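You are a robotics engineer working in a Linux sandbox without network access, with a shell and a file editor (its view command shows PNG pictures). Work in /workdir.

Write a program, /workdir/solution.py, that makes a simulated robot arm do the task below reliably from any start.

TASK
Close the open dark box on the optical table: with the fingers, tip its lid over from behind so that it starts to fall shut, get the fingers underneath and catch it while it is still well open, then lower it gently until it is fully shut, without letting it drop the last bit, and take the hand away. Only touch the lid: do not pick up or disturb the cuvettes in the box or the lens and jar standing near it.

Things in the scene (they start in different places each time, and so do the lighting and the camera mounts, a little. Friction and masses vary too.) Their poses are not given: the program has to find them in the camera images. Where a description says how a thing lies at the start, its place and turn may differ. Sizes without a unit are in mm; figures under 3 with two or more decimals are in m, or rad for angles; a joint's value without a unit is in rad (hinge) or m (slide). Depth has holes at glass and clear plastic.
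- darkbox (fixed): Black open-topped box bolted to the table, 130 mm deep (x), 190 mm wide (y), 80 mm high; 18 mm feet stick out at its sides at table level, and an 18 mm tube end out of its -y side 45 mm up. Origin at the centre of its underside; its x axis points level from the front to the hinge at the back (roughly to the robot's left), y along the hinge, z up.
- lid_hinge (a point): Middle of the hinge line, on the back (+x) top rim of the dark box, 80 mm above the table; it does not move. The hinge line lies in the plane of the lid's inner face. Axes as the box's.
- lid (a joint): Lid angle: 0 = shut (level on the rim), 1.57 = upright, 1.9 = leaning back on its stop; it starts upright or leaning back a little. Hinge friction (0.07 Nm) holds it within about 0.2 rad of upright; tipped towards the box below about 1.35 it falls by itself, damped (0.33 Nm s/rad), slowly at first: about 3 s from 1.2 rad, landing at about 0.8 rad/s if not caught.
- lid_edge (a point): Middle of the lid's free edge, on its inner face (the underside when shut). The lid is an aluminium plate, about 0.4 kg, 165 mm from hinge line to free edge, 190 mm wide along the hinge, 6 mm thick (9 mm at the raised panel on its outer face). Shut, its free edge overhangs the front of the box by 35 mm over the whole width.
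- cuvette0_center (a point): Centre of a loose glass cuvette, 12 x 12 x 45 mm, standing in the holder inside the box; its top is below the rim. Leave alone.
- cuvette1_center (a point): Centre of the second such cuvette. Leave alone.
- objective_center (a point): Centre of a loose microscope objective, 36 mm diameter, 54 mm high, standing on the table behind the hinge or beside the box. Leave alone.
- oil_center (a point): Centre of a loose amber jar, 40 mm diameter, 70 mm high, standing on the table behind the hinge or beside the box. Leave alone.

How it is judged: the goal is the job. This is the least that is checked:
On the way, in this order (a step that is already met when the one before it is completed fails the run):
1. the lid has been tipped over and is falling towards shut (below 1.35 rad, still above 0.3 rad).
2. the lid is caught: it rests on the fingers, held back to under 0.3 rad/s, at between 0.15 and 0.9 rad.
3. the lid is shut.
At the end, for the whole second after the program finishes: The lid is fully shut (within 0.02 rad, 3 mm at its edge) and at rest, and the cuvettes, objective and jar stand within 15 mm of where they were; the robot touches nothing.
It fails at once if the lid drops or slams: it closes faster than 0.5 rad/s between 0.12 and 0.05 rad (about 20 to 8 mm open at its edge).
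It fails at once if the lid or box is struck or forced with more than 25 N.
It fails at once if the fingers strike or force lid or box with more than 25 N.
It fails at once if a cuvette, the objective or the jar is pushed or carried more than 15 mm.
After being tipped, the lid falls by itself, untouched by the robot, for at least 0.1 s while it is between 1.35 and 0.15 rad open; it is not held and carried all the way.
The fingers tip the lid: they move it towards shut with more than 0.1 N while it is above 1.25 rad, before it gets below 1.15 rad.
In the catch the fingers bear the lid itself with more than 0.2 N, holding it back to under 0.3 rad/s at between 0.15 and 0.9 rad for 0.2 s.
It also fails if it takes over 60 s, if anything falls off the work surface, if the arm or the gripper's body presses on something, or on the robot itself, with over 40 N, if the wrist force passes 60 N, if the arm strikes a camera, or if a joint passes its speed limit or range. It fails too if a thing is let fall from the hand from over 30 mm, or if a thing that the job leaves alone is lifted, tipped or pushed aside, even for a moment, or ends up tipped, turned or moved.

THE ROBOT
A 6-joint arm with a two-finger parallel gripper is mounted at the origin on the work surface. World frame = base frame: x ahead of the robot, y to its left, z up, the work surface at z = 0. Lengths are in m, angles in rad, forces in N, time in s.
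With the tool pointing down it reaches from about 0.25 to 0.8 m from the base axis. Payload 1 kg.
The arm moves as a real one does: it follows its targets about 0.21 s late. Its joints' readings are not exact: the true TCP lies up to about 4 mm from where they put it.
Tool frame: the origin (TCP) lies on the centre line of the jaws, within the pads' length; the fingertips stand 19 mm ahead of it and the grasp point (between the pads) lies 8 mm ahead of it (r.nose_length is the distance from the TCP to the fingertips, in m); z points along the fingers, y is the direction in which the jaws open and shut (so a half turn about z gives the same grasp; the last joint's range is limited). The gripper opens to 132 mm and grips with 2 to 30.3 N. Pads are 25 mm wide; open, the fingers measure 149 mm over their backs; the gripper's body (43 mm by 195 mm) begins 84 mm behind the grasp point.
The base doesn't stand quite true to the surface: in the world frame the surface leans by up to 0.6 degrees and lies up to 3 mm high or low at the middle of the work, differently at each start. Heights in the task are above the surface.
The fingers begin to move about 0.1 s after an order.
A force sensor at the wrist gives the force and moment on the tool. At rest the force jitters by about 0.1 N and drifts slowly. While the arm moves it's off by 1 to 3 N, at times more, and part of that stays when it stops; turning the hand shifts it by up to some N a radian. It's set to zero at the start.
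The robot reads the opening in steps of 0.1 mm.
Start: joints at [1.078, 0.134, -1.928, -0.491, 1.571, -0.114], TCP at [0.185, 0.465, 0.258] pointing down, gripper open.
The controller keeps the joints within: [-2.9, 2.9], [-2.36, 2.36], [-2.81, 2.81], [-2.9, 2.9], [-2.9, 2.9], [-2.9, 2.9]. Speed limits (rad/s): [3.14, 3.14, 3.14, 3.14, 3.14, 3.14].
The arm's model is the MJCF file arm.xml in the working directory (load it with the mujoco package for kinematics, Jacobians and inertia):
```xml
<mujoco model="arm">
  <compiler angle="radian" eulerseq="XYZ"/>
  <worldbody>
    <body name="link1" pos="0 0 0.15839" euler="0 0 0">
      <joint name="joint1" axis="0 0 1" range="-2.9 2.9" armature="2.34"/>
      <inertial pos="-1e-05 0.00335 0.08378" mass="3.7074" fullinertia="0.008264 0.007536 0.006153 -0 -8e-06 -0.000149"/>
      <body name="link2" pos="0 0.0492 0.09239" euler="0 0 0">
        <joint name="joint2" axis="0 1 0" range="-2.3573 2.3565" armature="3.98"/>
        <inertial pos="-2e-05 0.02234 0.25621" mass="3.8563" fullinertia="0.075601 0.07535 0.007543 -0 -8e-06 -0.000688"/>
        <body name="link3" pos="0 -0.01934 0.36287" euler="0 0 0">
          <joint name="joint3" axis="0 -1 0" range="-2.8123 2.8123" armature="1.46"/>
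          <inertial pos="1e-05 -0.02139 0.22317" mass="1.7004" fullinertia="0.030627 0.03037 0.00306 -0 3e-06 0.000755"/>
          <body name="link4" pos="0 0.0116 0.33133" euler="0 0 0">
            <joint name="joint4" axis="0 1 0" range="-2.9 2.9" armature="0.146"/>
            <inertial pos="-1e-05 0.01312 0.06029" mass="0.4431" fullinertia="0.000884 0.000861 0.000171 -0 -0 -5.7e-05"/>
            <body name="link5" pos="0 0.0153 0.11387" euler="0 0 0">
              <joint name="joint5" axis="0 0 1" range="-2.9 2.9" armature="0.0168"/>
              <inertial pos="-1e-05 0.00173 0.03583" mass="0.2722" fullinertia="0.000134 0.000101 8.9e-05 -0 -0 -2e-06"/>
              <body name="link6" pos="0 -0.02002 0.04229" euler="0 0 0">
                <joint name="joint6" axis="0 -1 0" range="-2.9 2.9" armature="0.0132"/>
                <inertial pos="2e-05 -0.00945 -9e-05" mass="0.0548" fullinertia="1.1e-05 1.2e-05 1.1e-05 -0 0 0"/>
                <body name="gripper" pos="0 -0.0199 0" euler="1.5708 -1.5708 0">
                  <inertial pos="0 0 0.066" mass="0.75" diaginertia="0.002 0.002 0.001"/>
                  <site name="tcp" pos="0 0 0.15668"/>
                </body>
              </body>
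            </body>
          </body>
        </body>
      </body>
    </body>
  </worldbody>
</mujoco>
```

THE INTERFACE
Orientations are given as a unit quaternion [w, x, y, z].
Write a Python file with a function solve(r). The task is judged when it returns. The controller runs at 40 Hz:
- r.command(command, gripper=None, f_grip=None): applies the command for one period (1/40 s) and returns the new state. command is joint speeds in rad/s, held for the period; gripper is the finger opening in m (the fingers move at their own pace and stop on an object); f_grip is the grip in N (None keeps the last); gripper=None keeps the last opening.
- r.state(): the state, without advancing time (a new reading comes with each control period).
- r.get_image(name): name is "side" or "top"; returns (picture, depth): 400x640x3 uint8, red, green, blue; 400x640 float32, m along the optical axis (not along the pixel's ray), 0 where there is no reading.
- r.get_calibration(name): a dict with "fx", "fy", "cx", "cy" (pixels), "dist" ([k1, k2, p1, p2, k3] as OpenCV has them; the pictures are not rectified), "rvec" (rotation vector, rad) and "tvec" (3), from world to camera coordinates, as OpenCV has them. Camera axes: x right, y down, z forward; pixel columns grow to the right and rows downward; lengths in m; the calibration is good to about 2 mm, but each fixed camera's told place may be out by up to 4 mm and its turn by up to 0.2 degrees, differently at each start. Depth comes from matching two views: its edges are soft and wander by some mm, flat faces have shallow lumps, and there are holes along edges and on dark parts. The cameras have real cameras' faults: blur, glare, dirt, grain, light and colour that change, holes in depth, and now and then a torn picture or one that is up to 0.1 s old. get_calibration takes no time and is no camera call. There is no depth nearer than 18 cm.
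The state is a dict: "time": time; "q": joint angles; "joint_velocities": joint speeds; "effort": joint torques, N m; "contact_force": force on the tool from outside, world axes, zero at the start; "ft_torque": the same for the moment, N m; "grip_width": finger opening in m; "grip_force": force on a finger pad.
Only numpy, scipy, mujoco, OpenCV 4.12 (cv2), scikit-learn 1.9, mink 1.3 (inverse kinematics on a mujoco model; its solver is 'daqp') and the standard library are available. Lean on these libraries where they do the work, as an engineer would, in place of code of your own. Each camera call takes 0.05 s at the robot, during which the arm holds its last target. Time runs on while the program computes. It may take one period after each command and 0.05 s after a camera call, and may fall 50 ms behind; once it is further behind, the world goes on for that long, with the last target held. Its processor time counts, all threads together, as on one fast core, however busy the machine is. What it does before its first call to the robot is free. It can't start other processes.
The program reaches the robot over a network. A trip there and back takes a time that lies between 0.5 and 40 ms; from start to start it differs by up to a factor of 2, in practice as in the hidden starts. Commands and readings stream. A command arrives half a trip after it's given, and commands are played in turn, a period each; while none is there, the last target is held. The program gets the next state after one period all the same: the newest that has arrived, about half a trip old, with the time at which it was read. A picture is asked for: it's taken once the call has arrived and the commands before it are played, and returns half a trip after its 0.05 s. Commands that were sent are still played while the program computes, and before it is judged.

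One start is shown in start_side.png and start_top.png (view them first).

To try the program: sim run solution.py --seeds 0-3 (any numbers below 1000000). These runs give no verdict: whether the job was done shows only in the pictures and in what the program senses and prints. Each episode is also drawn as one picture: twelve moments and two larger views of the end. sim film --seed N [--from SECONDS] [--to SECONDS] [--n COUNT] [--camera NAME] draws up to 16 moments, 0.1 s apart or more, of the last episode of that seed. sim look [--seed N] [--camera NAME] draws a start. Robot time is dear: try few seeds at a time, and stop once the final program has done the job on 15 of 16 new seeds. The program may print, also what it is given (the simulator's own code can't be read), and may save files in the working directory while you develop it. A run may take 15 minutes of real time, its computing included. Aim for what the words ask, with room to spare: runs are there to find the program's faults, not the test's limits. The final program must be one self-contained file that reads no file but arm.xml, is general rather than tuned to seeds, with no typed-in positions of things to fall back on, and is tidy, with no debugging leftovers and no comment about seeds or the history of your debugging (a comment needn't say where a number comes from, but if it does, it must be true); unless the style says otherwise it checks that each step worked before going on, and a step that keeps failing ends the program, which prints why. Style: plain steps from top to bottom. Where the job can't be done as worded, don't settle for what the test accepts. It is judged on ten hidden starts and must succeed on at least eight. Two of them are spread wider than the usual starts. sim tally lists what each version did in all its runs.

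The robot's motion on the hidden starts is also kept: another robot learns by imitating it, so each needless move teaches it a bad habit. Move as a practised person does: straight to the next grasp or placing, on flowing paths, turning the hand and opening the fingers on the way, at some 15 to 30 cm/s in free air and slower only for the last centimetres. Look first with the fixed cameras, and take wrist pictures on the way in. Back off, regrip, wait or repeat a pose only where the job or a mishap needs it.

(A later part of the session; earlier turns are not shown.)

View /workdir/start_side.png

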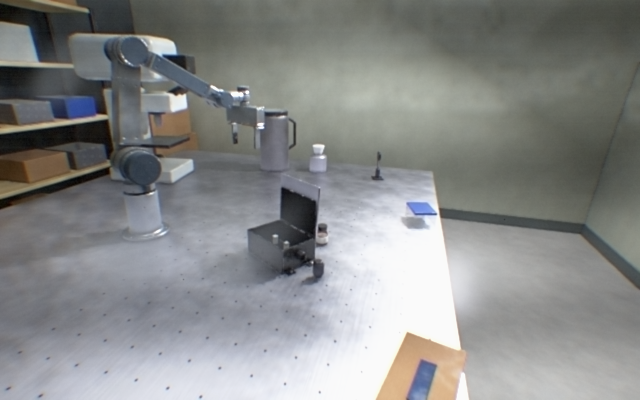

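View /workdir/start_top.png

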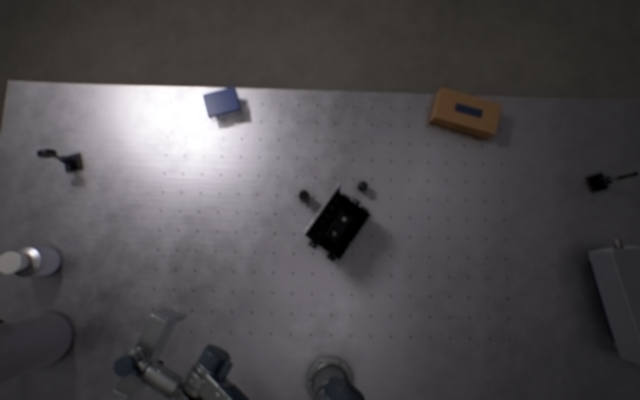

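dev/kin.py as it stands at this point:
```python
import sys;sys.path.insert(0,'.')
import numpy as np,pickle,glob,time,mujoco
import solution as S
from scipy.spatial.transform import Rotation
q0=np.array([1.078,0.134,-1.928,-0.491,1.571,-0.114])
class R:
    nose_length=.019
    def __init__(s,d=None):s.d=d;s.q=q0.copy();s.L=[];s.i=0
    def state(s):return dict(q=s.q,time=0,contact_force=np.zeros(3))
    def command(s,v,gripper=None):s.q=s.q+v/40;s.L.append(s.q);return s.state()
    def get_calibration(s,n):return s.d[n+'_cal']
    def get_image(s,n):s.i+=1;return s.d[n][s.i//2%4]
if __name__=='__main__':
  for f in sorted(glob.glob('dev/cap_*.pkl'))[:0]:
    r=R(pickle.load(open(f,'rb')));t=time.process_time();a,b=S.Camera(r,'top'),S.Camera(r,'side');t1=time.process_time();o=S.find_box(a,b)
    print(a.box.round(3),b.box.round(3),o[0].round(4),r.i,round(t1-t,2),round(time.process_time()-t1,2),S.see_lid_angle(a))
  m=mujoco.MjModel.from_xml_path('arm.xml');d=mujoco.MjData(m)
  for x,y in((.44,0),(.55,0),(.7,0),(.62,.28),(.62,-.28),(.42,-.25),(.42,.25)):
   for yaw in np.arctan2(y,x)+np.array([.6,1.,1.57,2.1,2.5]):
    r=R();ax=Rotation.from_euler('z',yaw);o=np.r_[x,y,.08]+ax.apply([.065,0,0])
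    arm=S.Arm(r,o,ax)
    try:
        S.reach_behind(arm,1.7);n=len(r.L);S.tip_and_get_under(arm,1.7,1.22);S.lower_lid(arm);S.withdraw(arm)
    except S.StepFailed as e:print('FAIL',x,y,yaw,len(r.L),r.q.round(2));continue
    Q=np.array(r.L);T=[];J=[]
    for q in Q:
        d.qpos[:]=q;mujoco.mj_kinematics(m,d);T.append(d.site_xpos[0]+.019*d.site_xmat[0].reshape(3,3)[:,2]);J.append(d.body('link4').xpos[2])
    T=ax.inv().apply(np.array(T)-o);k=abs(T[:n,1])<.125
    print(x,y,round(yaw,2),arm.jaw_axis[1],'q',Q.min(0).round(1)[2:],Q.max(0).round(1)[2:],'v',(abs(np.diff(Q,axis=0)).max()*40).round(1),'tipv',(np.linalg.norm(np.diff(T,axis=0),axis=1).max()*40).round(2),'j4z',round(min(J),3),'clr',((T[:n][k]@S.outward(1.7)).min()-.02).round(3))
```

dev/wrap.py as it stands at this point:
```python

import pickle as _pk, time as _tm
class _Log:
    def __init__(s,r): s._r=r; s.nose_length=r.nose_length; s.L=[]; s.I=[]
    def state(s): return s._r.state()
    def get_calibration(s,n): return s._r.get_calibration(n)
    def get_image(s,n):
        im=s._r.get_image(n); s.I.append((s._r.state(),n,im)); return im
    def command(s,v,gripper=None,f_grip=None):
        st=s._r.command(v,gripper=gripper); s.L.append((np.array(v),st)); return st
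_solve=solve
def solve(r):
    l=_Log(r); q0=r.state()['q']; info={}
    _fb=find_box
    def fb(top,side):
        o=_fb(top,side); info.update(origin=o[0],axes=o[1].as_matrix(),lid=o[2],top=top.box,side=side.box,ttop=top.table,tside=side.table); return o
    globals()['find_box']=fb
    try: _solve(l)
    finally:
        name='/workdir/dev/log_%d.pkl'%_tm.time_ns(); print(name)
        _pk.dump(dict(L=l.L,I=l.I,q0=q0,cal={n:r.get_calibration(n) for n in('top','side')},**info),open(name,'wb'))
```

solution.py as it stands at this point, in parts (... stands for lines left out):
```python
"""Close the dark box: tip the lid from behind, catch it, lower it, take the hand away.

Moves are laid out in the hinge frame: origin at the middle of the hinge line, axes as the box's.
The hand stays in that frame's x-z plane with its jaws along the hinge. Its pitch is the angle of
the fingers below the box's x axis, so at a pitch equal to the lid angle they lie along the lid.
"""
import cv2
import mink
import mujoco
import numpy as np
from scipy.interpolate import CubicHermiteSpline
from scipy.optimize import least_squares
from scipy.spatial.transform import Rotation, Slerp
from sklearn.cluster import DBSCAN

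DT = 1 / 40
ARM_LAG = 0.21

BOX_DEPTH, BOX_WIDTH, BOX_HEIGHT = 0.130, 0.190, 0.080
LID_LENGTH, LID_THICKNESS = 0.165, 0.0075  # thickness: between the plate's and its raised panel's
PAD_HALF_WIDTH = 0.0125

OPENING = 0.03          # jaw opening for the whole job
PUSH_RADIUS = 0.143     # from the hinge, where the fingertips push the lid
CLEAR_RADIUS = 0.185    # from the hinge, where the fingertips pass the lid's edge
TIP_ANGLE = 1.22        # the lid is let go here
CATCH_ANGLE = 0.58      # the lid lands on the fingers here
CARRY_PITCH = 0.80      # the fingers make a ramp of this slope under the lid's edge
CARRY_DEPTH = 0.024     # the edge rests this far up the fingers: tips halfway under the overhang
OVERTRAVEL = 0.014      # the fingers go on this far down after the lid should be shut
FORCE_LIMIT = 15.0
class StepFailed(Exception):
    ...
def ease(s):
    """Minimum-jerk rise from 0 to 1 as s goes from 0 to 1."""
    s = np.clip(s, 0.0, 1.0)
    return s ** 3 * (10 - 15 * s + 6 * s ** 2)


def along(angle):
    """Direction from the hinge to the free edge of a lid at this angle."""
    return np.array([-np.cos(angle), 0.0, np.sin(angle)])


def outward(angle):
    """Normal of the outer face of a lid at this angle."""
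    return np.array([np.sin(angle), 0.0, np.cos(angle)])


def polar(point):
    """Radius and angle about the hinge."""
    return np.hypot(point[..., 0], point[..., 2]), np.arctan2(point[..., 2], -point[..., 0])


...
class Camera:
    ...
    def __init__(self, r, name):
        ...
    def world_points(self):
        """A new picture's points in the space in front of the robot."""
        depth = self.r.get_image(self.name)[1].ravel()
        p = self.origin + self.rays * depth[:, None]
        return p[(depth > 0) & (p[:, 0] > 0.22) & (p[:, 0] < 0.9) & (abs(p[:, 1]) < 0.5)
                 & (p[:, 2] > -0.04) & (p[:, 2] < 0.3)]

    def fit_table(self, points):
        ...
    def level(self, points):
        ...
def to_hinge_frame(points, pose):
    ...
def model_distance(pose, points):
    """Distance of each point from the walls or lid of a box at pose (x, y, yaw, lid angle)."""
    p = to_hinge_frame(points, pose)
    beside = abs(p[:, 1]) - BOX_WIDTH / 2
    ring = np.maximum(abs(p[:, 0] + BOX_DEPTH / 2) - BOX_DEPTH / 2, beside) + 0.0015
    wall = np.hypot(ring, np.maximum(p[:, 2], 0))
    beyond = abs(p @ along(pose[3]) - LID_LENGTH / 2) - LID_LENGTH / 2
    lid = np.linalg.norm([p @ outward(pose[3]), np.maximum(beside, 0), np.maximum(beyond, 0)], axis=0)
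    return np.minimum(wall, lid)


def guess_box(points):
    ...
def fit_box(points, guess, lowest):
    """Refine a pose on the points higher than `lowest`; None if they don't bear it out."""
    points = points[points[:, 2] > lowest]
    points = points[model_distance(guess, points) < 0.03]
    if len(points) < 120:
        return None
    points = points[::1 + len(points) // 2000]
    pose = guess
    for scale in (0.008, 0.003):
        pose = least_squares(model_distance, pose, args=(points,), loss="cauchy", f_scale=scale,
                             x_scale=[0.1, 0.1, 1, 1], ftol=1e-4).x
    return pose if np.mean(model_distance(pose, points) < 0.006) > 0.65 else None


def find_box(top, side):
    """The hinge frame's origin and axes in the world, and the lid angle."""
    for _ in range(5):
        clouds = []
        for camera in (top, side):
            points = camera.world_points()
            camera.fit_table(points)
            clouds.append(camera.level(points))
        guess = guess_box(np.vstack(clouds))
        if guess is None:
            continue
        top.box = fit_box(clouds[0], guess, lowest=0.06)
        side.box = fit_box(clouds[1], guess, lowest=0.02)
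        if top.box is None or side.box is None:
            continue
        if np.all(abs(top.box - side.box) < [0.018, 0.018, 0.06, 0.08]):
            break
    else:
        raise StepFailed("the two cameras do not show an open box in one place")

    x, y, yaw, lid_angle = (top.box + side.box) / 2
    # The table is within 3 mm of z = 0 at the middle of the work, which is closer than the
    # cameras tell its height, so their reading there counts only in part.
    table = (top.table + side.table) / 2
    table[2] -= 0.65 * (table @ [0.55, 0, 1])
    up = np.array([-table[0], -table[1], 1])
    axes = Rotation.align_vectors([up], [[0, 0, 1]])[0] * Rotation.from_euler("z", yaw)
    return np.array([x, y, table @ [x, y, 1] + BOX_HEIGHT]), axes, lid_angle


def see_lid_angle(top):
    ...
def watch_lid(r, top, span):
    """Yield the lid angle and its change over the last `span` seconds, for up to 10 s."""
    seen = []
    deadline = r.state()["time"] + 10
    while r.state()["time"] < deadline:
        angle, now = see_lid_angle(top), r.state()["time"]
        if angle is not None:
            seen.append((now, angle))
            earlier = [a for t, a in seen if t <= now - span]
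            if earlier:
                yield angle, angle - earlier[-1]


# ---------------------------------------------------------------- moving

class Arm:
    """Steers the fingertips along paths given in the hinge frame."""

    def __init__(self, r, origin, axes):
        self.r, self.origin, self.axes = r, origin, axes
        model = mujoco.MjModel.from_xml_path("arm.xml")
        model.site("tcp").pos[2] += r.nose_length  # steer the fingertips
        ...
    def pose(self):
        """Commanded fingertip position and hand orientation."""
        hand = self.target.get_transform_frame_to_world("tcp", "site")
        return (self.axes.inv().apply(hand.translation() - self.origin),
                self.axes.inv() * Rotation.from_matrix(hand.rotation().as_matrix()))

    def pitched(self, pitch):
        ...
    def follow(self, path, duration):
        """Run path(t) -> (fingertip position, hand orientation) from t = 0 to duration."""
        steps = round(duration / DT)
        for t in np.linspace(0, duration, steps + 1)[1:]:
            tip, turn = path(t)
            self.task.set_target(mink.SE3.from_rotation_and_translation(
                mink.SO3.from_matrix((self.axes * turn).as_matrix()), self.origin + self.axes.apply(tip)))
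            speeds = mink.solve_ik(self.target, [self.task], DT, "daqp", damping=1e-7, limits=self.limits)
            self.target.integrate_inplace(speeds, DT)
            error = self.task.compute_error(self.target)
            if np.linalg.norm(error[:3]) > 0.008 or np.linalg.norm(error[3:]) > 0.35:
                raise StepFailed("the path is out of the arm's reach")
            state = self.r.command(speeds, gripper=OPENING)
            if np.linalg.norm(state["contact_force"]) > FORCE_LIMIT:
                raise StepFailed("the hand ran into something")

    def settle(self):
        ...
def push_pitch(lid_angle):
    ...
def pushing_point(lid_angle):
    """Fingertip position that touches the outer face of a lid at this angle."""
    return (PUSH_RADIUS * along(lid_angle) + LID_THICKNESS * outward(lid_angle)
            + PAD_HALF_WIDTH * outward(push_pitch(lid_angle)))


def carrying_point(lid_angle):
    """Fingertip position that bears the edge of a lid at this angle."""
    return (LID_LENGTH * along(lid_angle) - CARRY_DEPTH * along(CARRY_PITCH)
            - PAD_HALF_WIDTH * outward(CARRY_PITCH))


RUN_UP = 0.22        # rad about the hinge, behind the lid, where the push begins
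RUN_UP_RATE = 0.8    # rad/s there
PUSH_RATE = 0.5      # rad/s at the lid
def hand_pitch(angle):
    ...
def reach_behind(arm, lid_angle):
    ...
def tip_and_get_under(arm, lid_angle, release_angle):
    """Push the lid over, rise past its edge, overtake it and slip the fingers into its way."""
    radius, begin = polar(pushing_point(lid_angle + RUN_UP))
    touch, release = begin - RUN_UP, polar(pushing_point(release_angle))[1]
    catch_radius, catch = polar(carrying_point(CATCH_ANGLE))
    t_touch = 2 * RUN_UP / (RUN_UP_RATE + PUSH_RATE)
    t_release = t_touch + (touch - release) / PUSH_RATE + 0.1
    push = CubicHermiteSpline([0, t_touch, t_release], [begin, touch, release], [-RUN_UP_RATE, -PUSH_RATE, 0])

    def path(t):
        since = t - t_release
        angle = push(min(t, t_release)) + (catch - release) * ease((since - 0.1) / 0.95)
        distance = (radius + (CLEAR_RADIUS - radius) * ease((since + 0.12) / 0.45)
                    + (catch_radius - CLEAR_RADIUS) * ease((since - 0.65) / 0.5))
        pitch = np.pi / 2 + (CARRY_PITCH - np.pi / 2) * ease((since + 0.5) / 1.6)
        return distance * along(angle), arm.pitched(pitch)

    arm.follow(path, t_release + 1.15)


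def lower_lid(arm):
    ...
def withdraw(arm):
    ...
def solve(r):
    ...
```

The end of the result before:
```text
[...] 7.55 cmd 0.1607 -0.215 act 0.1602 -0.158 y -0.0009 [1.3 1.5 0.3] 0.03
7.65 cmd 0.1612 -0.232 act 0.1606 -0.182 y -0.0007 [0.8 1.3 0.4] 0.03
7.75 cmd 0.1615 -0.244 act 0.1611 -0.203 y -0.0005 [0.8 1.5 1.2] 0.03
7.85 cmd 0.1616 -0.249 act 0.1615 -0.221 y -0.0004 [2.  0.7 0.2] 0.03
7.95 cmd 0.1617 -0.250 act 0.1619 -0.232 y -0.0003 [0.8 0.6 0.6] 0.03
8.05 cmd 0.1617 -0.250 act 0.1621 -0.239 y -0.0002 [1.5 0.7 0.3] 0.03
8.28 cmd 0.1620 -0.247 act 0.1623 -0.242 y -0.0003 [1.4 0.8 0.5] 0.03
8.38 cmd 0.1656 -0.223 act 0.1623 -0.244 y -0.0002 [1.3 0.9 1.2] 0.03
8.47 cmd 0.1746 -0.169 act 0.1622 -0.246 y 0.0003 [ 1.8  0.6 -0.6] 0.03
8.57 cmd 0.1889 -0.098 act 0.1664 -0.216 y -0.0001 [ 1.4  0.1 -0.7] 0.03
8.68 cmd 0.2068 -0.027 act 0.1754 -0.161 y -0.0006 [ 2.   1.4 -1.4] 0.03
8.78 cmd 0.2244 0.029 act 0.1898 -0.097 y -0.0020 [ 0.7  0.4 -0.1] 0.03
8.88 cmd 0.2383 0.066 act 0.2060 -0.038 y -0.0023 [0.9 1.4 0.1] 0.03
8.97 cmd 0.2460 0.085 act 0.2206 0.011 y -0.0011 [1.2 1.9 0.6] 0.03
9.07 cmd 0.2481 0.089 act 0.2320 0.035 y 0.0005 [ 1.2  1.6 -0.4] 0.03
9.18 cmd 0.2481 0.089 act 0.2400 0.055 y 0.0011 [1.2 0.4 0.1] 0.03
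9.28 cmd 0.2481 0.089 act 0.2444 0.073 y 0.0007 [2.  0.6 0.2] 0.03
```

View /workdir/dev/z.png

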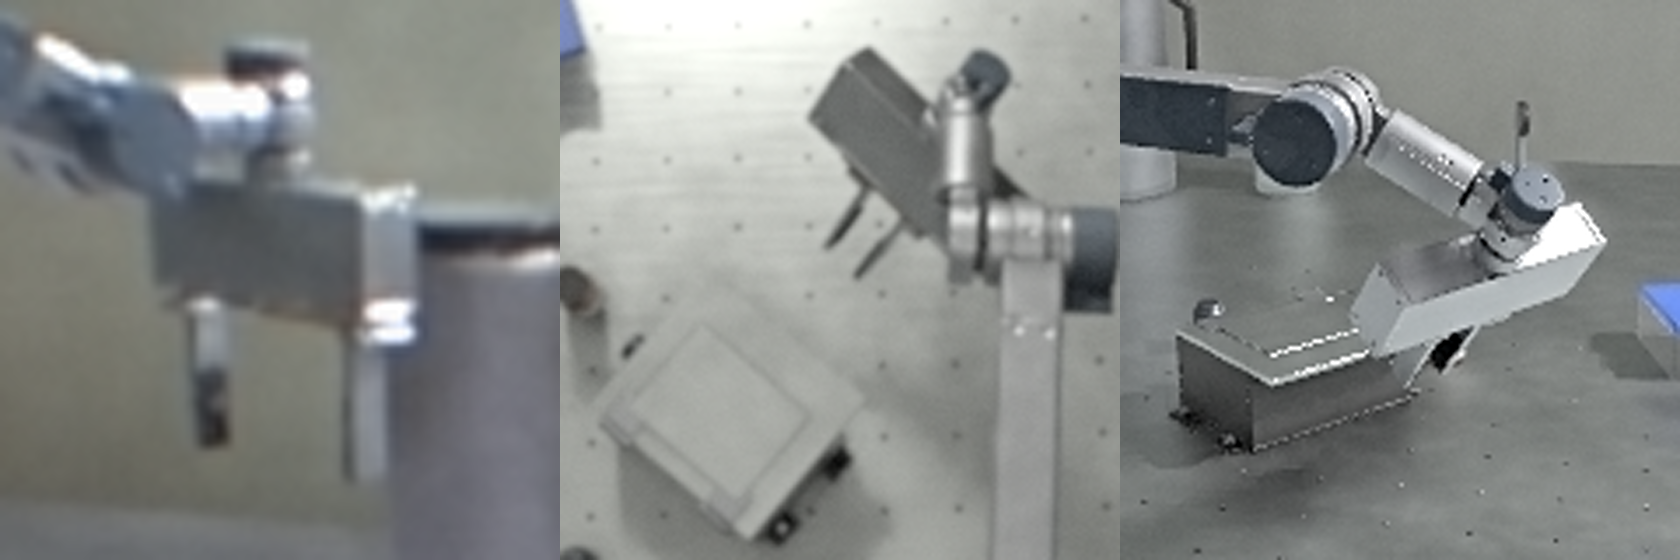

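```bash
cd /workdir; cat > solution.py <<'E'
"""Close the dark box: tip the lid from behind, catch it, lower it, take the hand away.

Moves are laid out in the hinge frame: origin at the middle of the hinge line, axes as the box's.
The fingertips work in that frame's x-z plane, the jaws lying along the hinge. The hand's pitch is
the angle of the fingers below the x axis: at a pitch equal to the lid angle they lie along the lid.
"""
import cv2
import mink
import mujoco
import numpy as np
from scipy.interpolate import CubicHermiteSpline
from scipy.optimize import least_squares
from scipy.spatial.transform import Rotation, Slerp
from sklearn.cluster import DBSCAN

DT = 1 / 40
ARM_LAG = 0.21

BOX_DEPTH, BOX_WIDTH, BOX_HEIGHT = 0.130, 0.190, 0.080
LID_LENGTH = 0.165
LID_THICKNESS = 0.0075   # midway between the plate's and its raised panel's
PAD_HALF_WIDTH = 0.0125

OPENING = 0.016          # jaw opening for the whole job
PUSH_RADIUS = 0.143      # from the hinge, where the fingertips push the lid
CLEAR_RADIUS = 0.185     # from the hinge, where the fingertips pass the lid's edge
RUN_UP = 0.22            # the push begins this far behind the lid (rad)
RUN_UP_RATE = 0.8        # rad/s about the hinge, where the push begins
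PUSH_RATE = 0.5          # rad/s about the hinge, where the fingers meet the lid
TIP_ANGLE = 1.21         # the lid is let go here
CATCH_ANGLE = 0.62       # the lid lands on the fingers here
CARRY_PITCH = 0.80       # the fingers make a ramp of this slope under the lid's edge
CARRY_DEPTH = 0.024      # the edge rests this far up the fingers: tips halfway under the overhang
LOWEST_ANGLE = -0.085    # the fingers follow the edge's arc to here, 14 mm past shut
SHUT_READING = 0.02      # a lid seen below this angle is shut
FORCE_LIMIT = 15.0


class StepFailed(Exception):
    pass


# ---------------------------------------------------------------- geometry

def ease(s):
    """Minimum-jerk rise from 0 to 1 as s goes from 0 to 1."""
    s = np.clip(s, 0.0, 1.0)
    return s ** 3 * (10 - 15 * s + 6 * s ** 2)


def along(angle):
    """Direction from the hinge to the free edge of a lid at this angle."""
    return np.array([-np.cos(angle), 0.0, np.sin(angle)])


def outward(angle):
    """Normal of the outer face of a lid at this angle."""
    return np.array([np.sin(angle), 0.0, np.cos(angle)])


def polar(point):
    """Radius and angle about the hinge."""
    return np.hypot(point[..., 0], point[..., 2]), np.arctan2(point[..., 2], -point[..., 0])


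def pushing_point(lid_angle):
    """Fingertip position that touches the outer face of a lid at this angle."""
    return PUSH_RADIUS * along(lid_angle) + (LID_THICKNESS + PAD_HALF_WIDTH) * outward(lid_angle)


def carrying_point(lid_angle):
    """Fingertip position that bears the edge of a lid at this angle."""
    return (LID_LENGTH * along(lid_angle) - CARRY_DEPTH * along(CARRY_PITCH)
            - PAD_HALF_WIDTH * outward(CARRY_PITCH))


def parting_point():
    """Fingertip position clear of the shut lid, reached by sliding out from under its edge."""
    return carrying_point(LOWEST_ANGLE) + 0.09 * along(CARRY_PITCH - 0.2)


# ---------------------------------------------------------------- seeing

class Camera:
    """Turns a fixed camera's depth into points."""

    def __init__(self, r, name):
        self.r, self.name = r, name
        c = r.get_calibration(name)
        matrix = np.array([[c["fx"], 0, c["cx"]], [0, c["fy"], c["cy"]], [0, 0, 1]])
        pixels = np.dstack(np.meshgrid(np.arange(640.0), np.arange(400.0))).reshape(-1, 1, 2)
        xy = cv2.undistortPoints(pixels, matrix, np.asarray(c["dist"]))[:, 0]
        rotation = Rotation.from_rotvec(c["rvec"]).as_matrix()
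        self.rays = np.c_[xy, np.ones(len(xy))] @ rotation
        self.origin = -rotation.T @ c["tvec"]
        self.table = None  # slope in x, slope in y and height at the base, as this camera sees them
        self.box = None    # hinge x, y, yaw and starting lid angle, as this camera sees them

    def world_points(self):
        """A new picture's points in the space in front of the robot."""
        depth = self.r.get_image(self.name)[1].ravel()
        p = self.origin + self.rays * depth[:, None]
        return p[(depth > 0) & (p[:, 0] > 0.22) & (p[:, 0] < 0.9) & (abs(p[:, 1]) < 0.5)
                 & (p[:, 2] > -0.04) & (p[:, 2] < 0.3)]

    def fit_table(self, points):
        points = points[::5]
        design = np.c_[points[:, :2], np.ones(len(points))]
        self.table = np.array([0, 0, np.median(points[:, 2])])
        for band in (0.015, 0.008, 0.005):
            near = abs(points[:, 2] - design @ self.table) < band
            self.table = np.linalg.lstsq(design[near], points[near, 2], rcond=None)[0]

    def level(self, points):
        """The points as x, y and height above the table."""
        return np.c_[points[:, :2], points[:, 2] - points[:, :2] @ self.table[:2] - self.table[2]]


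def to_hinge_frame(points, pose):
    x, y, yaw = pose[:3]
    return (points - [x, y, BOX_HEIGHT]) @ Rotation.from_euler("z", yaw).as_matrix()


def model_distance(pose, points):
    """Distance of each point from the walls or lid of a box at pose (x, y, yaw, lid angle)."""
    p = to_hinge_frame(points, pose)
    beside = abs(p[:, 1]) - BOX_WIDTH / 2
    outside = np.maximum(abs(p[:, 0] + BOX_DEPTH / 2) - BOX_DEPTH / 2, beside)
    wall = np.hypot(outside + 0.0015, np.maximum(p[:, 2], 0))  # measured to a line inside the wall
    beyond = abs(p @ along(pose[3]) - LID_LENGTH / 2) - LID_LENGTH / 2
    lid = np.linalg.norm([p @ outward(pose[3]), np.maximum(beside, 0), np.maximum(beyond, 0)], axis=0)
    return np.minimum(wall, lid)


def guess_box(points):
    """Rough pose from the lid, a wide upright plate with the rim in front of it; None if none shows."""
    high = points[(points[:, 2] > 0.11) & (points[:, 2] < 0.23)]
    rim = points[abs(points[:, 2] - 0.07) < 0.015]
    if len(high) < 40:
        return None
    labels = DBSCAN(eps=0.018, min_samples=6).fit_predict(high)
    best, best_support = None, 0
    for label in range(labels.max() + 1):
        plate = high[labels == label]
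        if len(plate) < 40:
            continue
        centre = plate.mean(axis=0)
        axes = np.linalg.svd(plate - centre, full_matrices=False)[2]
        for normal in (axes[2], -axes[2]):
            angle, yaw = np.arccos(normal[2]), np.arctan2(normal[1], normal[0])
            setback = (centre[2] - BOX_HEIGHT) / np.tan(angle)
            pose = np.r_[centre[:2] + setback * np.array([np.cos(yaw), np.sin(yaw)]), yaw, angle]
            support = np.sum(model_distance(pose, rim) < 0.015)
            if support > best_support:
                best, best_support = pose, support
    return best


def fit_box(points, guess, lowest):
    """Refine a pose on the points higher than `lowest`; None if they don't bear it out."""
    points = points[points[:, 2] > lowest]
    points = points[model_distance(guess, points) < 0.03]
    if len(points) < 120:
        return None
    points = points[::1 + len(points) // 2000]
    pose = guess
    for scale in (0.008, 0.003):
        pose = least_squares(model_distance, pose, args=(points,), loss="cauchy", f_scale=scale,
                             x_scale=[0.1, 0.1, 1, 1], ftol=1e-4).x
    return pose if np.mean(model_distance(pose, points) < 0.006) > 0.65 else None


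def find_box(top, side):
    """The hinge frame's origin and axes in the world, and the lid angle."""
    for attempt in range(6):
        clouds = []
        for camera in (top, side):
            points = camera.world_points()
            camera.fit_table(points)
            clouds.append(camera.level(points))
        guess = guess_box(np.vstack(clouds))
        if guess is None:
            continue
        fits = [fit_box(clouds[0], guess, lowest=0.06), fit_box(clouds[1], guess, lowest=0.02)]
        fits = [fit for fit in fits if fit is not None]
        needed = 2 if attempt < 3 else 1  # one camera has to do if the other keeps failing
        if len(fits) >= needed and np.all(abs(fits[0] - fits[-1]) < [0.02, 0.02, 0.07, 0.12]):
            top.box, side.box = fits[0], fits[-1]
            break
    else:
        raise StepFailed("the cameras do not show an open box, or do not agree on its place")

    x, y, yaw, lid_angle = (top.box + side.box) / 2
    # The table is within 3 mm of z = 0 at the middle of the work, which is closer than the
    # cameras tell its height, so their reading there counts only in part.
    table = (top.table + side.table) / 2
    table[2] -= 0.65 * (table @ [0.55, 0, 1])
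    up = np.array([-table[0], -table[1], 1])
    axes = Rotation.align_vectors([up], [[0, 0, 1]])[0] * Rotation.from_euler("z", yaw)
    return np.array([x, y, table @ [x, y, 1] + BOX_HEIGHT]), axes, lid_angle


def see_lid_angle(cameras):
    """Lid angle in a new picture from the first camera that shows enough of the lid."""
    for camera in cameras * 5:
        p = to_hinge_frame(camera.level(camera.world_points()), camera.box)
        radius, angle = polar(p)
        swept = (abs(p[:, 1]) < 0.085) & (radius > 0.055) & (radius < 0.118) & (p[:, 2] > -0.005) & (angle < 2)
        if swept.sum() < 40:
            continue
        middle = np.median(angle[swept])
        on_lid = swept & (abs(angle - middle) < 0.08)
        if on_lid.sum() < 0.6 * swept.sum():
            continue
        sees_outer_face = to_hinge_frame(camera.origin, camera.box) @ outward(middle) > 0
        return np.median(angle[on_lid] - sees_outer_face * LID_THICKNESS / radius[on_lid])
    raise StepFailed("neither camera shows the lid")


def watch_until_still(r, cameras):
    """Watch the lid until it has come to rest, and return its angle."""
    seen = []
    deadline = r.state()["time"] + 12
    while r.state()["time"] < deadline:
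        angle, now = see_lid_angle(cameras), r.state()["time"]
        seen.append((now, angle))
        span = 0.3 if angle < 0.9 else 1.5  # near upright a falling lid only creeps
        earlier = [a for t, a in seen if t <= now - span]
        if earlier and abs(angle - earlier[-1]) < 0.025:
            return angle
    raise StepFailed("the lid was not seen to come to rest")


# ---------------------------------------------------------------- moving

class Arm:
    """Steers the fingertips along paths given in the hinge frame."""

    def __init__(self, r, origin, axes):
        self.r, self.origin, self.axes = r, origin, axes
        self.model = mujoco.MjModel.from_xml_path("arm.xml")
        self.model.site("tcp").pos[2] += r.nose_length  # steer the fingertips
        self.model.joint("joint3").range[:] = [-2.7, -0.4]  # elbow neither folded shut nor straight
        self.target = mink.Configuration(self.model, np.array(r.state()["q"]))
        # At the limits of reach the hand's orientation gives way before its position does.
        self.task = mink.FrameTask("tcp", "site", position_cost=1.0, orientation_cost=0.03)
        self.limits = [mink.ConfigurationLimit(self.model),
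                       mink.VelocityLimit(self.model, {f"joint{i}": 2.5 for i in range(1, 7)})]
        self.jaw_axis = self.choose_jaw_axis()
        self.lean = self.choose_lean()

    def choose_jaw_axis(self):
        """Of the two ways round to hold the jaws along the hinge, the one with less turning.

        Part of the base's swing is counted in, so that neither the hand nor the last joint turns far.
        """
        tip, turn = self.pose()
        start = self.origin + self.axes.apply(tip)
        swing = np.arctan2(self.origin[1], self.origin[0]) - np.arctan2(start[1], start[0])
        jaws = (Rotation.from_euler("z", 0.6 * swing) * turn).apply([0, 1, 0])
        return np.array([0.0, np.copysign(1, jaws[1]), 0.0])

    def choose_lean(self):
        """The least sideways lean of the carrying hand that keeps the elbow comfortably bent."""
        trial = mink.Configuration(self.model, self.target.q)
        strains = {}
        for lean in (0.0, 0.12, -0.12, 0.24, -0.24, 0.36, -0.36):
            elbows = []
            for tip in (carrying_point(CATCH_ANGLE), parting_point()):
                for _ in range(10):
                    self.step_towards(trial, tip, self.orientation(CARRY_PITCH, lean), dt=0.15)
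                elbows.append(trial.q[2])
            miss = np.linalg.norm(self.task.compute_error(trial))
            strains[lean] = max(0, -2.5 - min(elbows), max(elbows) + 0.75) + miss
            if strains[lean] < 0.01:
                break
        return min(strains, key=strains.get)

    def pose(self):
        """Commanded fingertip position and hand orientation."""
        hand = self.target.get_transform_frame_to_world("tcp", "site")
        return (self.axes.inv().apply(hand.translation() - self.origin),
                self.axes.inv() * Rotation.from_matrix(hand.rotation().as_matrix()))

    def orientation(self, pitch, lean):
        """The lean turns the fingers within the ramp they make, so its slope stays the same."""
        fingers = -along(pitch)
        square = Rotation.from_matrix(np.c_[np.cross(self.jaw_axis, fingers), self.jaw_axis, fingers])
        return Rotation.from_rotvec(lean * outward(pitch)) * square

    def tilted(self, share):
        """Hand orientation from pointing down (0) to carrying the lid (1)."""
        return self.orientation(np.pi / 2 + share * (CARRY_PITCH - np.pi / 2), share * self.lean)

    def step_towards(self, configuration, tip, turn, dt):
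        """Advance a configuration by one step of inverse kinematics; returns the joint speeds."""
        self.task.set_target(mink.SE3.from_rotation_and_translation(
            mink.SO3.from_matrix((self.axes * turn).as_matrix()), self.origin + self.axes.apply(tip)))
        speeds = mink.solve_ik(configuration, [self.task], dt, "daqp", damping=1e-7, limits=self.limits)
        configuration.integrate_inplace(speeds, dt)
        return speeds

    def follow(self, path, duration):
        """Run path(t) -> (fingertip position, hand orientation) from t = 0 to duration."""
        force_before = np.array(self.r.state()["contact_force"])
        for t in np.linspace(0, duration, round(duration / DT) + 1)[1:]:
            speeds = self.step_towards(self.target, *path(t), DT)
            error = self.task.compute_error(self.target)
            if np.linalg.norm(error[:3]) > 0.008 or np.linalg.norm(error[3:]) > 0.35:
                raise StepFailed("the path is out of the arm's reach")
            state = self.r.command(speeds, gripper=OPENING)
            if np.linalg.norm(state["contact_force"] - force_before) > FORCE_LIMIT:
                raise StepFailed("the hand ran into something")

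    def slide_to(self, end, duration):
        start, turn = self.pose()
        self.follow(lambda t: (start + (end - start) * ease(t / duration), turn), duration)

    def settle(self):
        for _ in range(round(ARM_LAG / DT)):
            self.r.command(np.zeros(6))


def reach_behind(arm, lid_angle):
    """One curve from the start to behind the top of the lid, arriving under way."""
    start, start_turn = arm.pose()
    end = pushing_point(lid_angle + RUN_UP)
    radius, angle = polar(end)
    duration = max(1.0, np.linalg.norm(end - start) / 0.21)
    curve = CubicHermiteSpline([0, duration], [start, end],
                               [np.zeros(3), -RUN_UP_RATE * radius * outward(angle)])
    turn = Slerp([0, 1], Rotation.concatenate([start_turn, arm.tilted(0)]))
    arm.follow(lambda t: (curve(t), turn(ease(t / duration))), duration)


def tip_and_get_under(arm, lid_angle, release_angle):
    """Push the lid over, rise past its edge, overtake it and slip the fingers into its way."""
    push_radius, begin = polar(pushing_point(lid_angle + RUN_UP))
    touch, release = begin - RUN_UP, polar(pushing_point(release_angle))[1]
    catch_radius, catch = polar(carrying_point(CATCH_ANGLE))
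    t_touch = 2 * RUN_UP / (RUN_UP_RATE + PUSH_RATE)
    t_release = t_touch + (touch - release) / PUSH_RATE + 0.1
    push = CubicHermiteSpline([0, t_touch, t_release], [begin, touch, release], [-RUN_UP_RATE, -PUSH_RATE, 0])

    def path(t):
        since = t - t_release
        angle = push(min(t, t_release)) + (catch - release) * ease((since - 0.1) / 0.95)
        radius = (push_radius + (CLEAR_RADIUS - push_radius) * ease((since + 0.12) / 0.45)
                  + (catch_radius - CLEAR_RADIUS) * ease((since - 0.65) / 0.5))
        return radius * along(angle), arm.tilted(ease((since + 0.5) / 1.6))

    arm.follow(path, t_release + 1.15)


def return_behind(arm, lid_angle):
    """From the catching place back over the edge of a lid that has stayed up."""
    catch_radius, catch = polar(carrying_point(CATCH_ANGLE))
    push_radius, begin = polar(pushing_point(lid_angle + RUN_UP))

    def path(t):
        radius = (catch_radius + (CLEAR_RADIUS - catch_radius) * ease(t / 0.5)
                  + (push_radius - CLEAR_RADIUS) * ease((t - 1.0) / 0.5))
        return radius * along(catch + (begin - catch) * ease(t / 1.4)), arm.tilted(1 - ease(t / 1.4))

    arm.follow(path, 1.5)


def lower_lid(arm):
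    """Follow the lid's edge down, more slowly for the last centimetres, until the rim takes it."""
    angle = CubicHermiteSpline([0, 1.2, 2.3, 2.6], [CATCH_ANGLE, 0.22, LOWEST_ANGLE + 0.035, LOWEST_ANGLE],
                               [0, -0.28, -0.22, 0])
    arm.follow(lambda t: (carrying_point(angle(t)), arm.tilted(1)), 2.6)


# ---------------------------------------------------------------- the job

def close_box(r):
    # 1. Find the box and its lid.
    cameras = [Camera(r, "top"), Camera(r, "side")]
    origin, axes, lid_angle = find_box(*cameras)
    arm = Arm(r, origin, axes)
    print(f"hinge at {origin.round(3)}, lid at {lid_angle:.2f} rad")

    # 2. Tip the lid from behind and catch it; if it stays up, tip it further.
    reach_behind(arm, lid_angle)
    for attempt in range(3):
        if attempt:
            print(f"the lid stayed at {lid_angle:.2f} rad: tipping it again")
            return_behind(arm, lid_angle)
        tip_and_get_under(arm, lid_angle, min(TIP_ANGLE, lid_angle - 0.12))
        lid_angle = watch_until_still(r, cameras)
        if lid_angle < 0.9:
            break
    else:
        raise StepFailed("the lid does not fall when it is tipped")
    if lid_angle < CATCH_ANGLE - 0.2:
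        raise StepFailed("the lid fell past the fingers")
    print(f"lid caught at {lid_angle:.2f} rad")

    # 3. Lower it onto the rim; if it is not down yet, go a little lower.
    lower_lid(arm)
    for attempt in range(3):
        if attempt:
            arm.slide_to(arm.pose()[0] - [0, 0, 0.006], 0.4)
            arm.settle()
        if see_lid_angle(cameras) < SHUT_READING or watch_until_still(r, cameras) < SHUT_READING:
            break
    else:
        print("the lid does not look quite shut, although the fingers are well below the rim")

    # 4. Take the hand away and see that the lid is shut.
    arm.slide_to(parting_point(), 0.8)
    arm.settle()
    lid_angle = see_lid_angle(cameras)
    if lid_angle > SHUT_READING:
        raise StepFailed(f"the lid still looks {lid_angle:.3f} rad open")
    print(f"lid shut (seen at {lid_angle:.3f} rad), hand clear")


def solve(r):
    try:
        close_box(r)
    except StepFailed as failure:
        print(f"stopped: {failure}")
E
python - <<'E'
s=open('dev/kin.py').read()
s=s.replace("S.withdraw(arm)","arm.slide_to(S.parting_point(),.8)").replace("arm.jaw_axis[1],","arm.jaw_axis[1],arm.lean,round(tt,2),").replace("arm=S.Arm(r,o,ax)","tt=time.process_time();arm=S.Arm(r,o,ax);tt=time.process_time()-tt").replace("[:0]","").replace("S.see_lid_angle(a)","S.see_lid_angle([a,b]),S.see_lid_angle([b])")
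open('dev/kin.py','w').write(s)
E
python dev/kin.py
```

```text
[0.648 0.073 1.254 1.619] [0.648 0.073 1.241 1.59 ] [0.6476 0.0726 0.0806] 2 0.13 0.19 1.6110138520427428 1.5793355782325957
[ 0.464 -0.056  1.874  1.619] [ 0.467 -0.056  1.853  1.625] [ 0.4654 -0.0561  0.0779] 2 0.22 0.21 1.5653216207707215 1.6148940478114262
[0.625 0.031 1.389 1.642] [0.623 0.031 1.376 1.635] [0.6241 0.0308 0.081 ] 2 0.19 0.21 1.6274240893571041 1.6171829428939595
[0.535 0.267 2.43  1.626] [0.536 0.261 2.427 1.616] [0.5356 0.264  0.0797] 2 0.16 0.15 1.623804078889593 1.6057978022344819
[ 0.642 -0.022  1.13   1.684] [ 0.644 -0.023  1.136  1.676] [ 0.6429 -0.0227  0.0798] 2 0.19 0.19 1.656193173065872 1.6593012762321948
[0.481 0.012 1.694 1.653] [0.484 0.018 1.688 1.642] [0.4824 0.015  0.0819] 2 0.14 0.19 1.6214943141030116 1.630010395701093
[0.675 0.038 1.396 1.593] [0.676 0.037 1.387 1.568] [0.6755 0.0373 0.0797] 2 0.18 0.23 1.5712777293781166 1.5578086738089807
[0.609 0.066 0.834 1.724] [0.61  0.066 0.829 1.726] [0.6093 0.0662 0.082 ] 2 0.11 0.16 1.7118836097395893 1.7031180290375794
0.44 0 0.6 -1.0 0.36 0.14 q [-2.6 -1.3  1.6 -1.9] [-1.8 -0.5  2.4 -0.1] v 1.5 tipv 0.32 j4z 0.23 clr 0.031
0.44 0 1.0 -1.0 0.0 0.01 q [-2.5 -1.4  1.6 -2.1] [-1.9 -0.5  2.3 -0.1] v 1.3 tipv 0.31 j4z 0.219 clr 0.031
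0.44 0 1.57 -1.0 0.0 0.01 q [-2.1 -0.6  1.6 -2.5] [-1.9 -0.1  2.2 -0.1] v 1.1 tipv 0.31 j4z 0.271 clr 0.031
0.44 0 2.1 -1.0 0.0 0.01 q [-2.3 -0.6  1.6 -2.7] [-1.3  0.2  2.  -0.1] v 1.6 tipv 0.31 j4z 0.293 clr 0.031
0.44 0 2.5 1.0 0.0 0.01 q [-2.5 -0.6  1.6 -0.1] [-1.   0.4  1.8  0.8] v 1.5 tipv 0.31 j4z 0.3 clr 0.031
0.55 0 0.6 -1.0 0.24 0.02 q [-2.5 -1.6  1.6 -1.5] [-1.4 -0.4  2.4 -0.1] v 1.0 tipv 0.32 j4z 0.18 clr 0.031
0.55 0 1.0 -1.0 0.0 0.01 q [-2.2 -1.4  1.6 -1.8] [-1.5 -0.4  2.3 -0.1] v 0.9 tipv 0.31 j4z 0.195 clr 0.031
0.55 0 1.57 -1.0 0.0 0.01 q [-2.  -0.6  1.6 -2.3] [-1.5 -0.1  2.2 -0.1] v 0.9 tipv 0.31 j4z 0.261 clr 0.031
0.55 0 2.1 -1.0 0.0 0.01 q [-2.1 -0.6  1.6 -2.7] [-0.8  0.4  2.  -0.1] v 1.4 tipv 0.31 j4z 0.29 clr 0.031
0.55 0 2.5 1.0 -0.36 0.04 q [-2.3 -0.7  1.6 -0.1] [-0.5  0.5  2.1  0.7] v 1.3 tipv 0.31 j4z 0.281 clr 0.031
0.7 0 0.6 -1.0 0.0 0.01 q [-2.1 -1.9  1.6 -1. ] [-0.4  0.   2.2 -0.1] v 1.6 tipv 0.33 j4z 0.12 clr 0.031
0.7 0 1.0 -1.0 0.0 0.01 q [-1.9 -1.2  1.6 -1.6] [-0.7 -0.1  2.3 -0.1] v 0.9 tipv 0.32 j4z 0.175 clr 0.031
0.7 0 1.57 -1.0 0.0 0.01 q [-1.9 -0.6  1.6 -2.2] [-0.9  0.1  2.3 -0.1] v 0.9 tipv 0.31 j4z 0.251 clr 0.031
0.7 0 2.1 1.0 -0.36 0.03 q [-2.  -0.6  1.6 -0.1] [-0.4  0.3  2.3  1.2] v 1.8 tipv 0.31 j4z 0.248 clr 0.031
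0.7 0 2.5 1.0 -0.36 0.03 q [-2.1 -0.6  1.6 -0.1] [-0.4  0.5  2.2  0.7] v 2.5 tipv 0.31 j4z 0.263 clr 0.031
0.62 0.28 1.02 -1.0 0.0 0.01 q [-2.2 -1.9  1.6 -1. ] [-0.6 -0.1  2.3 -0.1] v 1.6 tipv 0.33 j4z 0.121 clr 0.018
0.62 0.28 1.42 -1.0 0.0 0.01 q [-1.9 -1.2  1.6 -1.6] [-0.9 -0.2  2.3 -0.1] v 0.9 tipv 0.32 j4z 0.177 clr 0.031
0.62 0.28 1.99 -1.0 0.0 0.01 q [-1.9 -0.5  1.6 -2.2] [-1.   0.   2.3 -0.1] v 1.2 tipv 0.31 j4z 0.252 clr 0.031
0.62 0.28 2.52 1.0 -0.36 0.03 q [-1.9 -0.6  1.6 -0.1] [-0.4  0.3  2.3  1.2] v 1.6 tipv 0.31 j4z 0.249 clr 0.031
0.62 0.28 2.92 1.0 -0.36 0.03 q [-2.  -0.6  1.6 -0.1] [-0.4  0.6  2.2  0.7] v 2.5 tipv 0.31 j4z 0.27 clr 0.031
0.62 -0.28 0.18 -1.0 0.0 0.01 q [-2.2 -1.9  1.6 -1. ] [-0.6 -0.   2.3 -0.1] v 1.6 tipv 0.33 j4z 0.121 clr 0.031
0.62 -0.28 0.58 -1.0 0.0 0.01 q [-2.1 -1.2  1.6 -1.6] [-0.9 -0.2  2.3 -0.1] v 0.9 tipv 0.32 j4z 0.177 clr 0.031
0.62 -0.28 1.15 -1.0 0.0 0.01 q [-2.1 -0.6  1.6 -2.2] [-1.   0.   2.3 -0.1] v 0.9 tipv 0.31 j4z 0.252 clr 0.031
0.62 -0.28 1.68 -1.0 -0.36 0.03 q [-2.2 -0.7  1.6 -2.6] [-0.4  0.3  2.3 -0.1] v 1.5 tipv 0.31 j4z 0.249 clr 0.031
0.62 -0.28 2.08 1.0 -0.36 0.03 q [-2.3 -0.7  1.6 -0.1] [-0.4  0.6  2.2  0.7] v 2.5 tipv 0.31 j4z 0.27 clr 0.031
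0.42 -0.25 0.06 -1.0 0.36 0.03 q [-2.5 -1.3  1.6 -1.8] [-1.6 -0.5  2.4 -0.1] v 1.3 tipv 0.33 j4z 0.216 clr 0.031
0.42 -0.25 0.46 -1.0 0.0 0.01 q [-2.4 -1.4  1.6 -1.9] [-1.7 -0.5  2.3 -0.1] v 1.1 tipv 0.32 j4z 0.207 clr 0.031
0.42 -0.25 1.03 -1.0 0.0 0.01 q [-2.3 -0.7  1.6 -2.4] [-1.7 -0.2  2.2 -0.1] v 1.0 tipv 0.31 j4z 0.267 clr 0.031
0.42 -0.25 1.56 -1.0 0.0 0.01 q [-2.4 -0.7  1.6 -2.7] [-1.1  0.3  2.  -0.1] v 1.3 tipv 0.31 j4z 0.291 clr 0.031
0.42 -0.25 1.96 1.0 -0.12 0.02 q [-2.5 -0.6  1.6 -0.1] [-0.8  0.5  1.9  0.8] v 1.5 tipv 0.31 j4z 0.296 clr 0.031
0.42 0.25 1.14 -1.0 0.36 0.03 q [-2.5 -1.3  1.6 -1.8] [-1.6 -0.5  2.4 -0.1] v 1.3 tipv 0.32 j4z 0.216 clr 0.031
0.42 0.25 1.54 -1.0 0.0 0.01 q [-2.4 -1.4  1.6 -1.9] [-1.7 -0.5  2.3 -0.1] v 1.1 tipv 0.31 j4z 0.207 clr 0.031
0.42 0.25 2.11 -1.0 0.0 0.01 q [-2.  -0.6  1.6 -2.4] [-1.7 -0.2  2.2 -0.1] v 2.3 tipv 0.31 j4z 0.267 clr 0.031
0.42 0.25 2.64 1.0 0.0 0.01 q [-2.2 -0.6  1.6 -0.1] [-1.1  0.3  2.   1.2] v 2.5 tipv 0.31 j4z 0.291 clr 0.031
0.42 0.25 3.04 1.0 -0.12 0.02 q [-2.3 -0.6  1.6 -0.1] [-0.8  0.5  1.9  0.7] v 1.6 tipv 0.31 j4z 0.296 clr 0.031
```

```bash
cd /workdir; python - <<'E'
s=open('solution.py').read()
s=s.replace('''print("the lid does not look quite shut, although the fingers are well below the rim")''','''raise StepFailed("the lid does not come down onto the rim")''')
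s=s.replace('''    duration = max(1.0, np.linalg.norm(end - start) / 0.21)
''','''    end_turn = arm.tilted(0)
    duration = max(1.0, np.linalg.norm(end - start) / 0.21, (end_turn * start_turn.inv()).magnitude() / 1.1)
''').replace("[start_turn, arm.tilted(0)]","[start_turn, end_turn]")
open('solution.py','w').write(s)
E
python dev/kin.py | awk 'NR>8' | grep -E "FAIL|v 2|clr 0.0[012]"
cat > dev/wrap.py <<'E'

import pickle as _pk, time as _tm
class _Log:
    def __init__(s,r): s._r=r; s.nose_length=r.nose_length; s.L=[]; s.I=[]
    def state(s): return s._r.state()
    def get_calibration(s,n): return s._r.get_calibration(n)
    def get_image(s,n):
        im=s._r.get_image(n)
        if len(s.I)<2: s.I.append((n,im))
        return im
    def command(s,v,gripper=None,f_grip=None):
        st=s._r.command(v,gripper=gripper); s.L.append((np.array(v),st)); return st
_solve=solve
_fb=find_box; _see=see_lid_angle; info=dict(seen=[])
def find_box(top,side):
    o=_fb(top,side); info.update(origin=o[0],axes=o[1].as_matrix(),lid=o[2],top=top.box,side=side.box); return o
def see_lid_angle(c):
    a=_see(c); st=c[0].r.state(); info['seen'].append((st['time'],a,st['q'],st['contact_force'])); return a
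def solve(r):
    l=_Log(r); q0=r.state()['q']; info['seen']=[]
    try: _solve(l)
    finally:
        name='/workdir/dev/log_%d.pkl'%_tm.time_ns(); print(name)
        l.I+=[(n,r.get_image(n)) for n in('top','side')]
        _pk.dump(dict(L=l.L,I=l.I,q0=q0,cal={n:r.get_calibration(n) for n in('top','side')},**info),open(name,'wb'))
E
cat > dev/probe.py <<'E'

TIP_ANGLE=1.45
_ret=return_behind
def return_behind(arm,a):
    global TIP_ANGLE
    TIP_ANGLE=1.21; _ret(arm,a)
_fb2=find_box
def find_box(t,s):
    global CAMS; CAMS=[t,s]; return _fb2(t,s)
def lower_lid(arm):
    for a in (0.4,0.2,0.12,0.08,0.05,0.025,0,-0.04,LOWEST_ANGLE):
        arm.slide_to(carrying_point(a),1.0 if a>.15 else .4); arm.settle(); arm.settle()
        print('probe',a,round(see_lid_angle(CAMS),3),'side',round(_see(CAMS[1:]),3) if a in(0.4,LOWEST_ANGLE) else '',(arm.r.state()['contact_force']@arm.axes.as_matrix()).round(1))
E
rm dev/log_*; cat solution.py dev/wrap.py dev/probe.py > dev/try2.py; sim run dev/try2.py --seeds 2-3;  cat solution.py dev/wrap.py > dev/try.py; sim run dev/try.py --seeds 4-9
```

```text
0.7 0 2.5 1.0 -0.36 0.03 q [-2.1 -0.6  1.6 -0.1] [-0.4  0.5  2.2  0.7] v 2.5 tipv 0.31 j4z 0.263 clr 0.031
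0.62 0.28 1.02 -1.0 0.0 0.01 q [-2.2 -1.9  1.6 -1. ] [-0.6 -0.1  2.3 -0.1] v 1.6 tipv 0.33 j4z 0.121 clr 0.018
0.62 0.28 2.92 1.0 -0.36 0.03 q [-2.  -0.6  1.6 -0.1] [-0.4  0.6  2.2  0.7] v 2.5 tipv 0.31 j4z 0.27 clr 0.031
0.62 -0.28 2.08 1.0 -0.36 0.03 q [-2.3 -0.7  1.6 -0.1] [-0.4  0.6  2.2  0.7] v 2.5 tipv 0.31 j4z 0.27 clr 0.031
0.42 0.25 2.11 -1.0 0.0 0.01 q [-2.  -0.6  1.6 -2.4] [-1.7 -0.2  2.2 -0.1] v 2.3 tipv 0.31 j4z 0.267 clr 0.031
seed 2: ran (23.62 s, 0.07 s of it while the program computed)
  peaks (forces smoothed over 0.04 s; joint_speed as a share of its limit): {'wrist_N': 2.21, 'joint_speed': 0.31}
  printed:
    hinge at [0.648 0.073 0.081], lid at 1.61 rad
    the lid stayed at 1.58 rad: tipping it again
    lid caught at 0.63 rad
    probe 0.4 0.408 side 0.401 [-0.4  0.4 -1.7]
    probe 0.2 0.196 side  [-0.2  0.  -1.8]
    probe 0.12 0.098 side  [-0.1  0.2 -1.2]
    probe 0.08 0.061 side  [-0.4 -0.5 -1.9]
    probe 0.05 0.028 side  [-0.5  1.  -2.1]
    probe 0.025 0.004 side  [-0.1 -0.1  0.4]
    probe 0 0.016 side  [ 0.1  0.2 -0. ]
    probe -0.04 0.001 side  [-0.2 -0.1 -0.3]
    probe -0.085 0.013 side 0.001 [-0.1 -0.1 -0.2]
    lid shut (seen at 0.001 rad), hand clear
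    /workdir/dev/log_1799215388800780303.pkl
seed 3: ran (15.59 s, 0.07 s of it while the program computed)
  peaks (forces smoothed over 0.04 s; joint_speed as a share of its limit): {'wrist_N': 2.13, 'joint_speed': 0.38}
  printed:
    hinge at [ 0.466 -0.056  0.078], lid at 1.62 rad
    the lid stayed at 1.43 rad: tipping it again
    lid caught at 0.60 rad
    stopped: neither camera shows the lid
    /workdir/dev/log_1799215387104016091.pkl
seed 2 drawn, picture: /workdir/pics/film_12_2.png
seed 3 drawn, picture: /workdir/pics/film_12_3.png
2 run
seed 4: ran (11.97 s, 0.07 s of it while the program computed)
  peaks (forces smoothed over 0.04 s; joint_speed as a share of its limit): {'wrist_N': 2.91, 'joint_speed': 0.27}
  printed:
    hinge at [ 0.642 -0.024  0.08 ], lid at 1.68 rad
    lid caught at 0.60 rad
    lid shut (seen at -0.007 rad), hand clear
    /workdir/dev/log_1799215409147116335.pkl
seed 5: ran (12.01 s, 0.07 s of it while the program computed)
  peaks (forces smoothed over 0.04 s; joint_speed as a share of its limit): {'wrist_N': 2.28, 'joint_speed': 0.27}
  printed:
    hinge at [0.676 0.038 0.08 ], lid at 1.57 rad
    lid caught at 0.61 rad
    lid shut (seen at 0.009 rad), hand clear
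    /workdir/dev/log_1799215411303193659.pkl
seed 6: ran (11.48 s, 0.07 s of it while the program computed)
  peaks (forces smoothed over 0.04 s; joint_speed as a share of its limit): {'wrist_N': 2.42, 'joint_speed': 0.33}
  printed:
    hinge at [0.483 0.014 0.082], lid at 1.65 rad
    lid caught at 0.61 rad
    lid shut (seen at -0.006 rad), hand clear
    /workdir/dev/log_1799215408499138986.pkl
seed 7: ran (12.3 s, 0.07 s of it while the program computed)
  peaks (forces smoothed over 0.04 s; joint_speed as a share of its limit): {'wrist_N': 2.36, 'joint_speed': 0.31}
  printed:
    hinge at [0.608 0.067 0.082], lid at 1.73 rad
    lid caught at 0.59 rad
    lid shut (seen at -0.009 rad), hand clear
    /workdir/dev/log_1799215412442118099.pkl
seed 8: ran (10.83 s, 0.06 s of it while the program computed)
  peaks (forces smoothed over 0.04 s; joint_speed as a share of its limit): {'wrist_N': 3.95, 'joint_speed': 0.29}
  printed:
    hinge at [0.504 0.154 0.08 ], lid at 1.69 rad
    lid caught at 0.61 rad
    lid shut (seen at 0.005 rad), hand clear
    /workdir/dev/log_1799215423538378167.pkl
seed 9: ran (12.06 s)
  peaks (forces smoothed over 0.04 s; joint_speed as a share of its limit): {'wrist_N': 2.61, 'joint_speed': 0.31}
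  printed:
    hinge at [0.667 0.053 0.078], lid at 1.70 rad
    lid caught at 0.61 rad
    lid shut (seen at 0.009 rad), hand clear
    /workdir/dev/log_1799215429329902814.pkl
seed 4 drawn, picture: /workdir/pics/film_18_4.png
seed 5 drawn, picture: /workdir/pics/film_18_5.png
seed 6 drawn, picture: /workdir/pics/film_18_6.png
seed 7 drawn, picture: /workdir/pics/film_18_7.png
seed 8 drawn, picture: /workdir/pics/film_18_8.png
seed 9 drawn, picture: /workdir/pics/film_18_9.png
6 run
```

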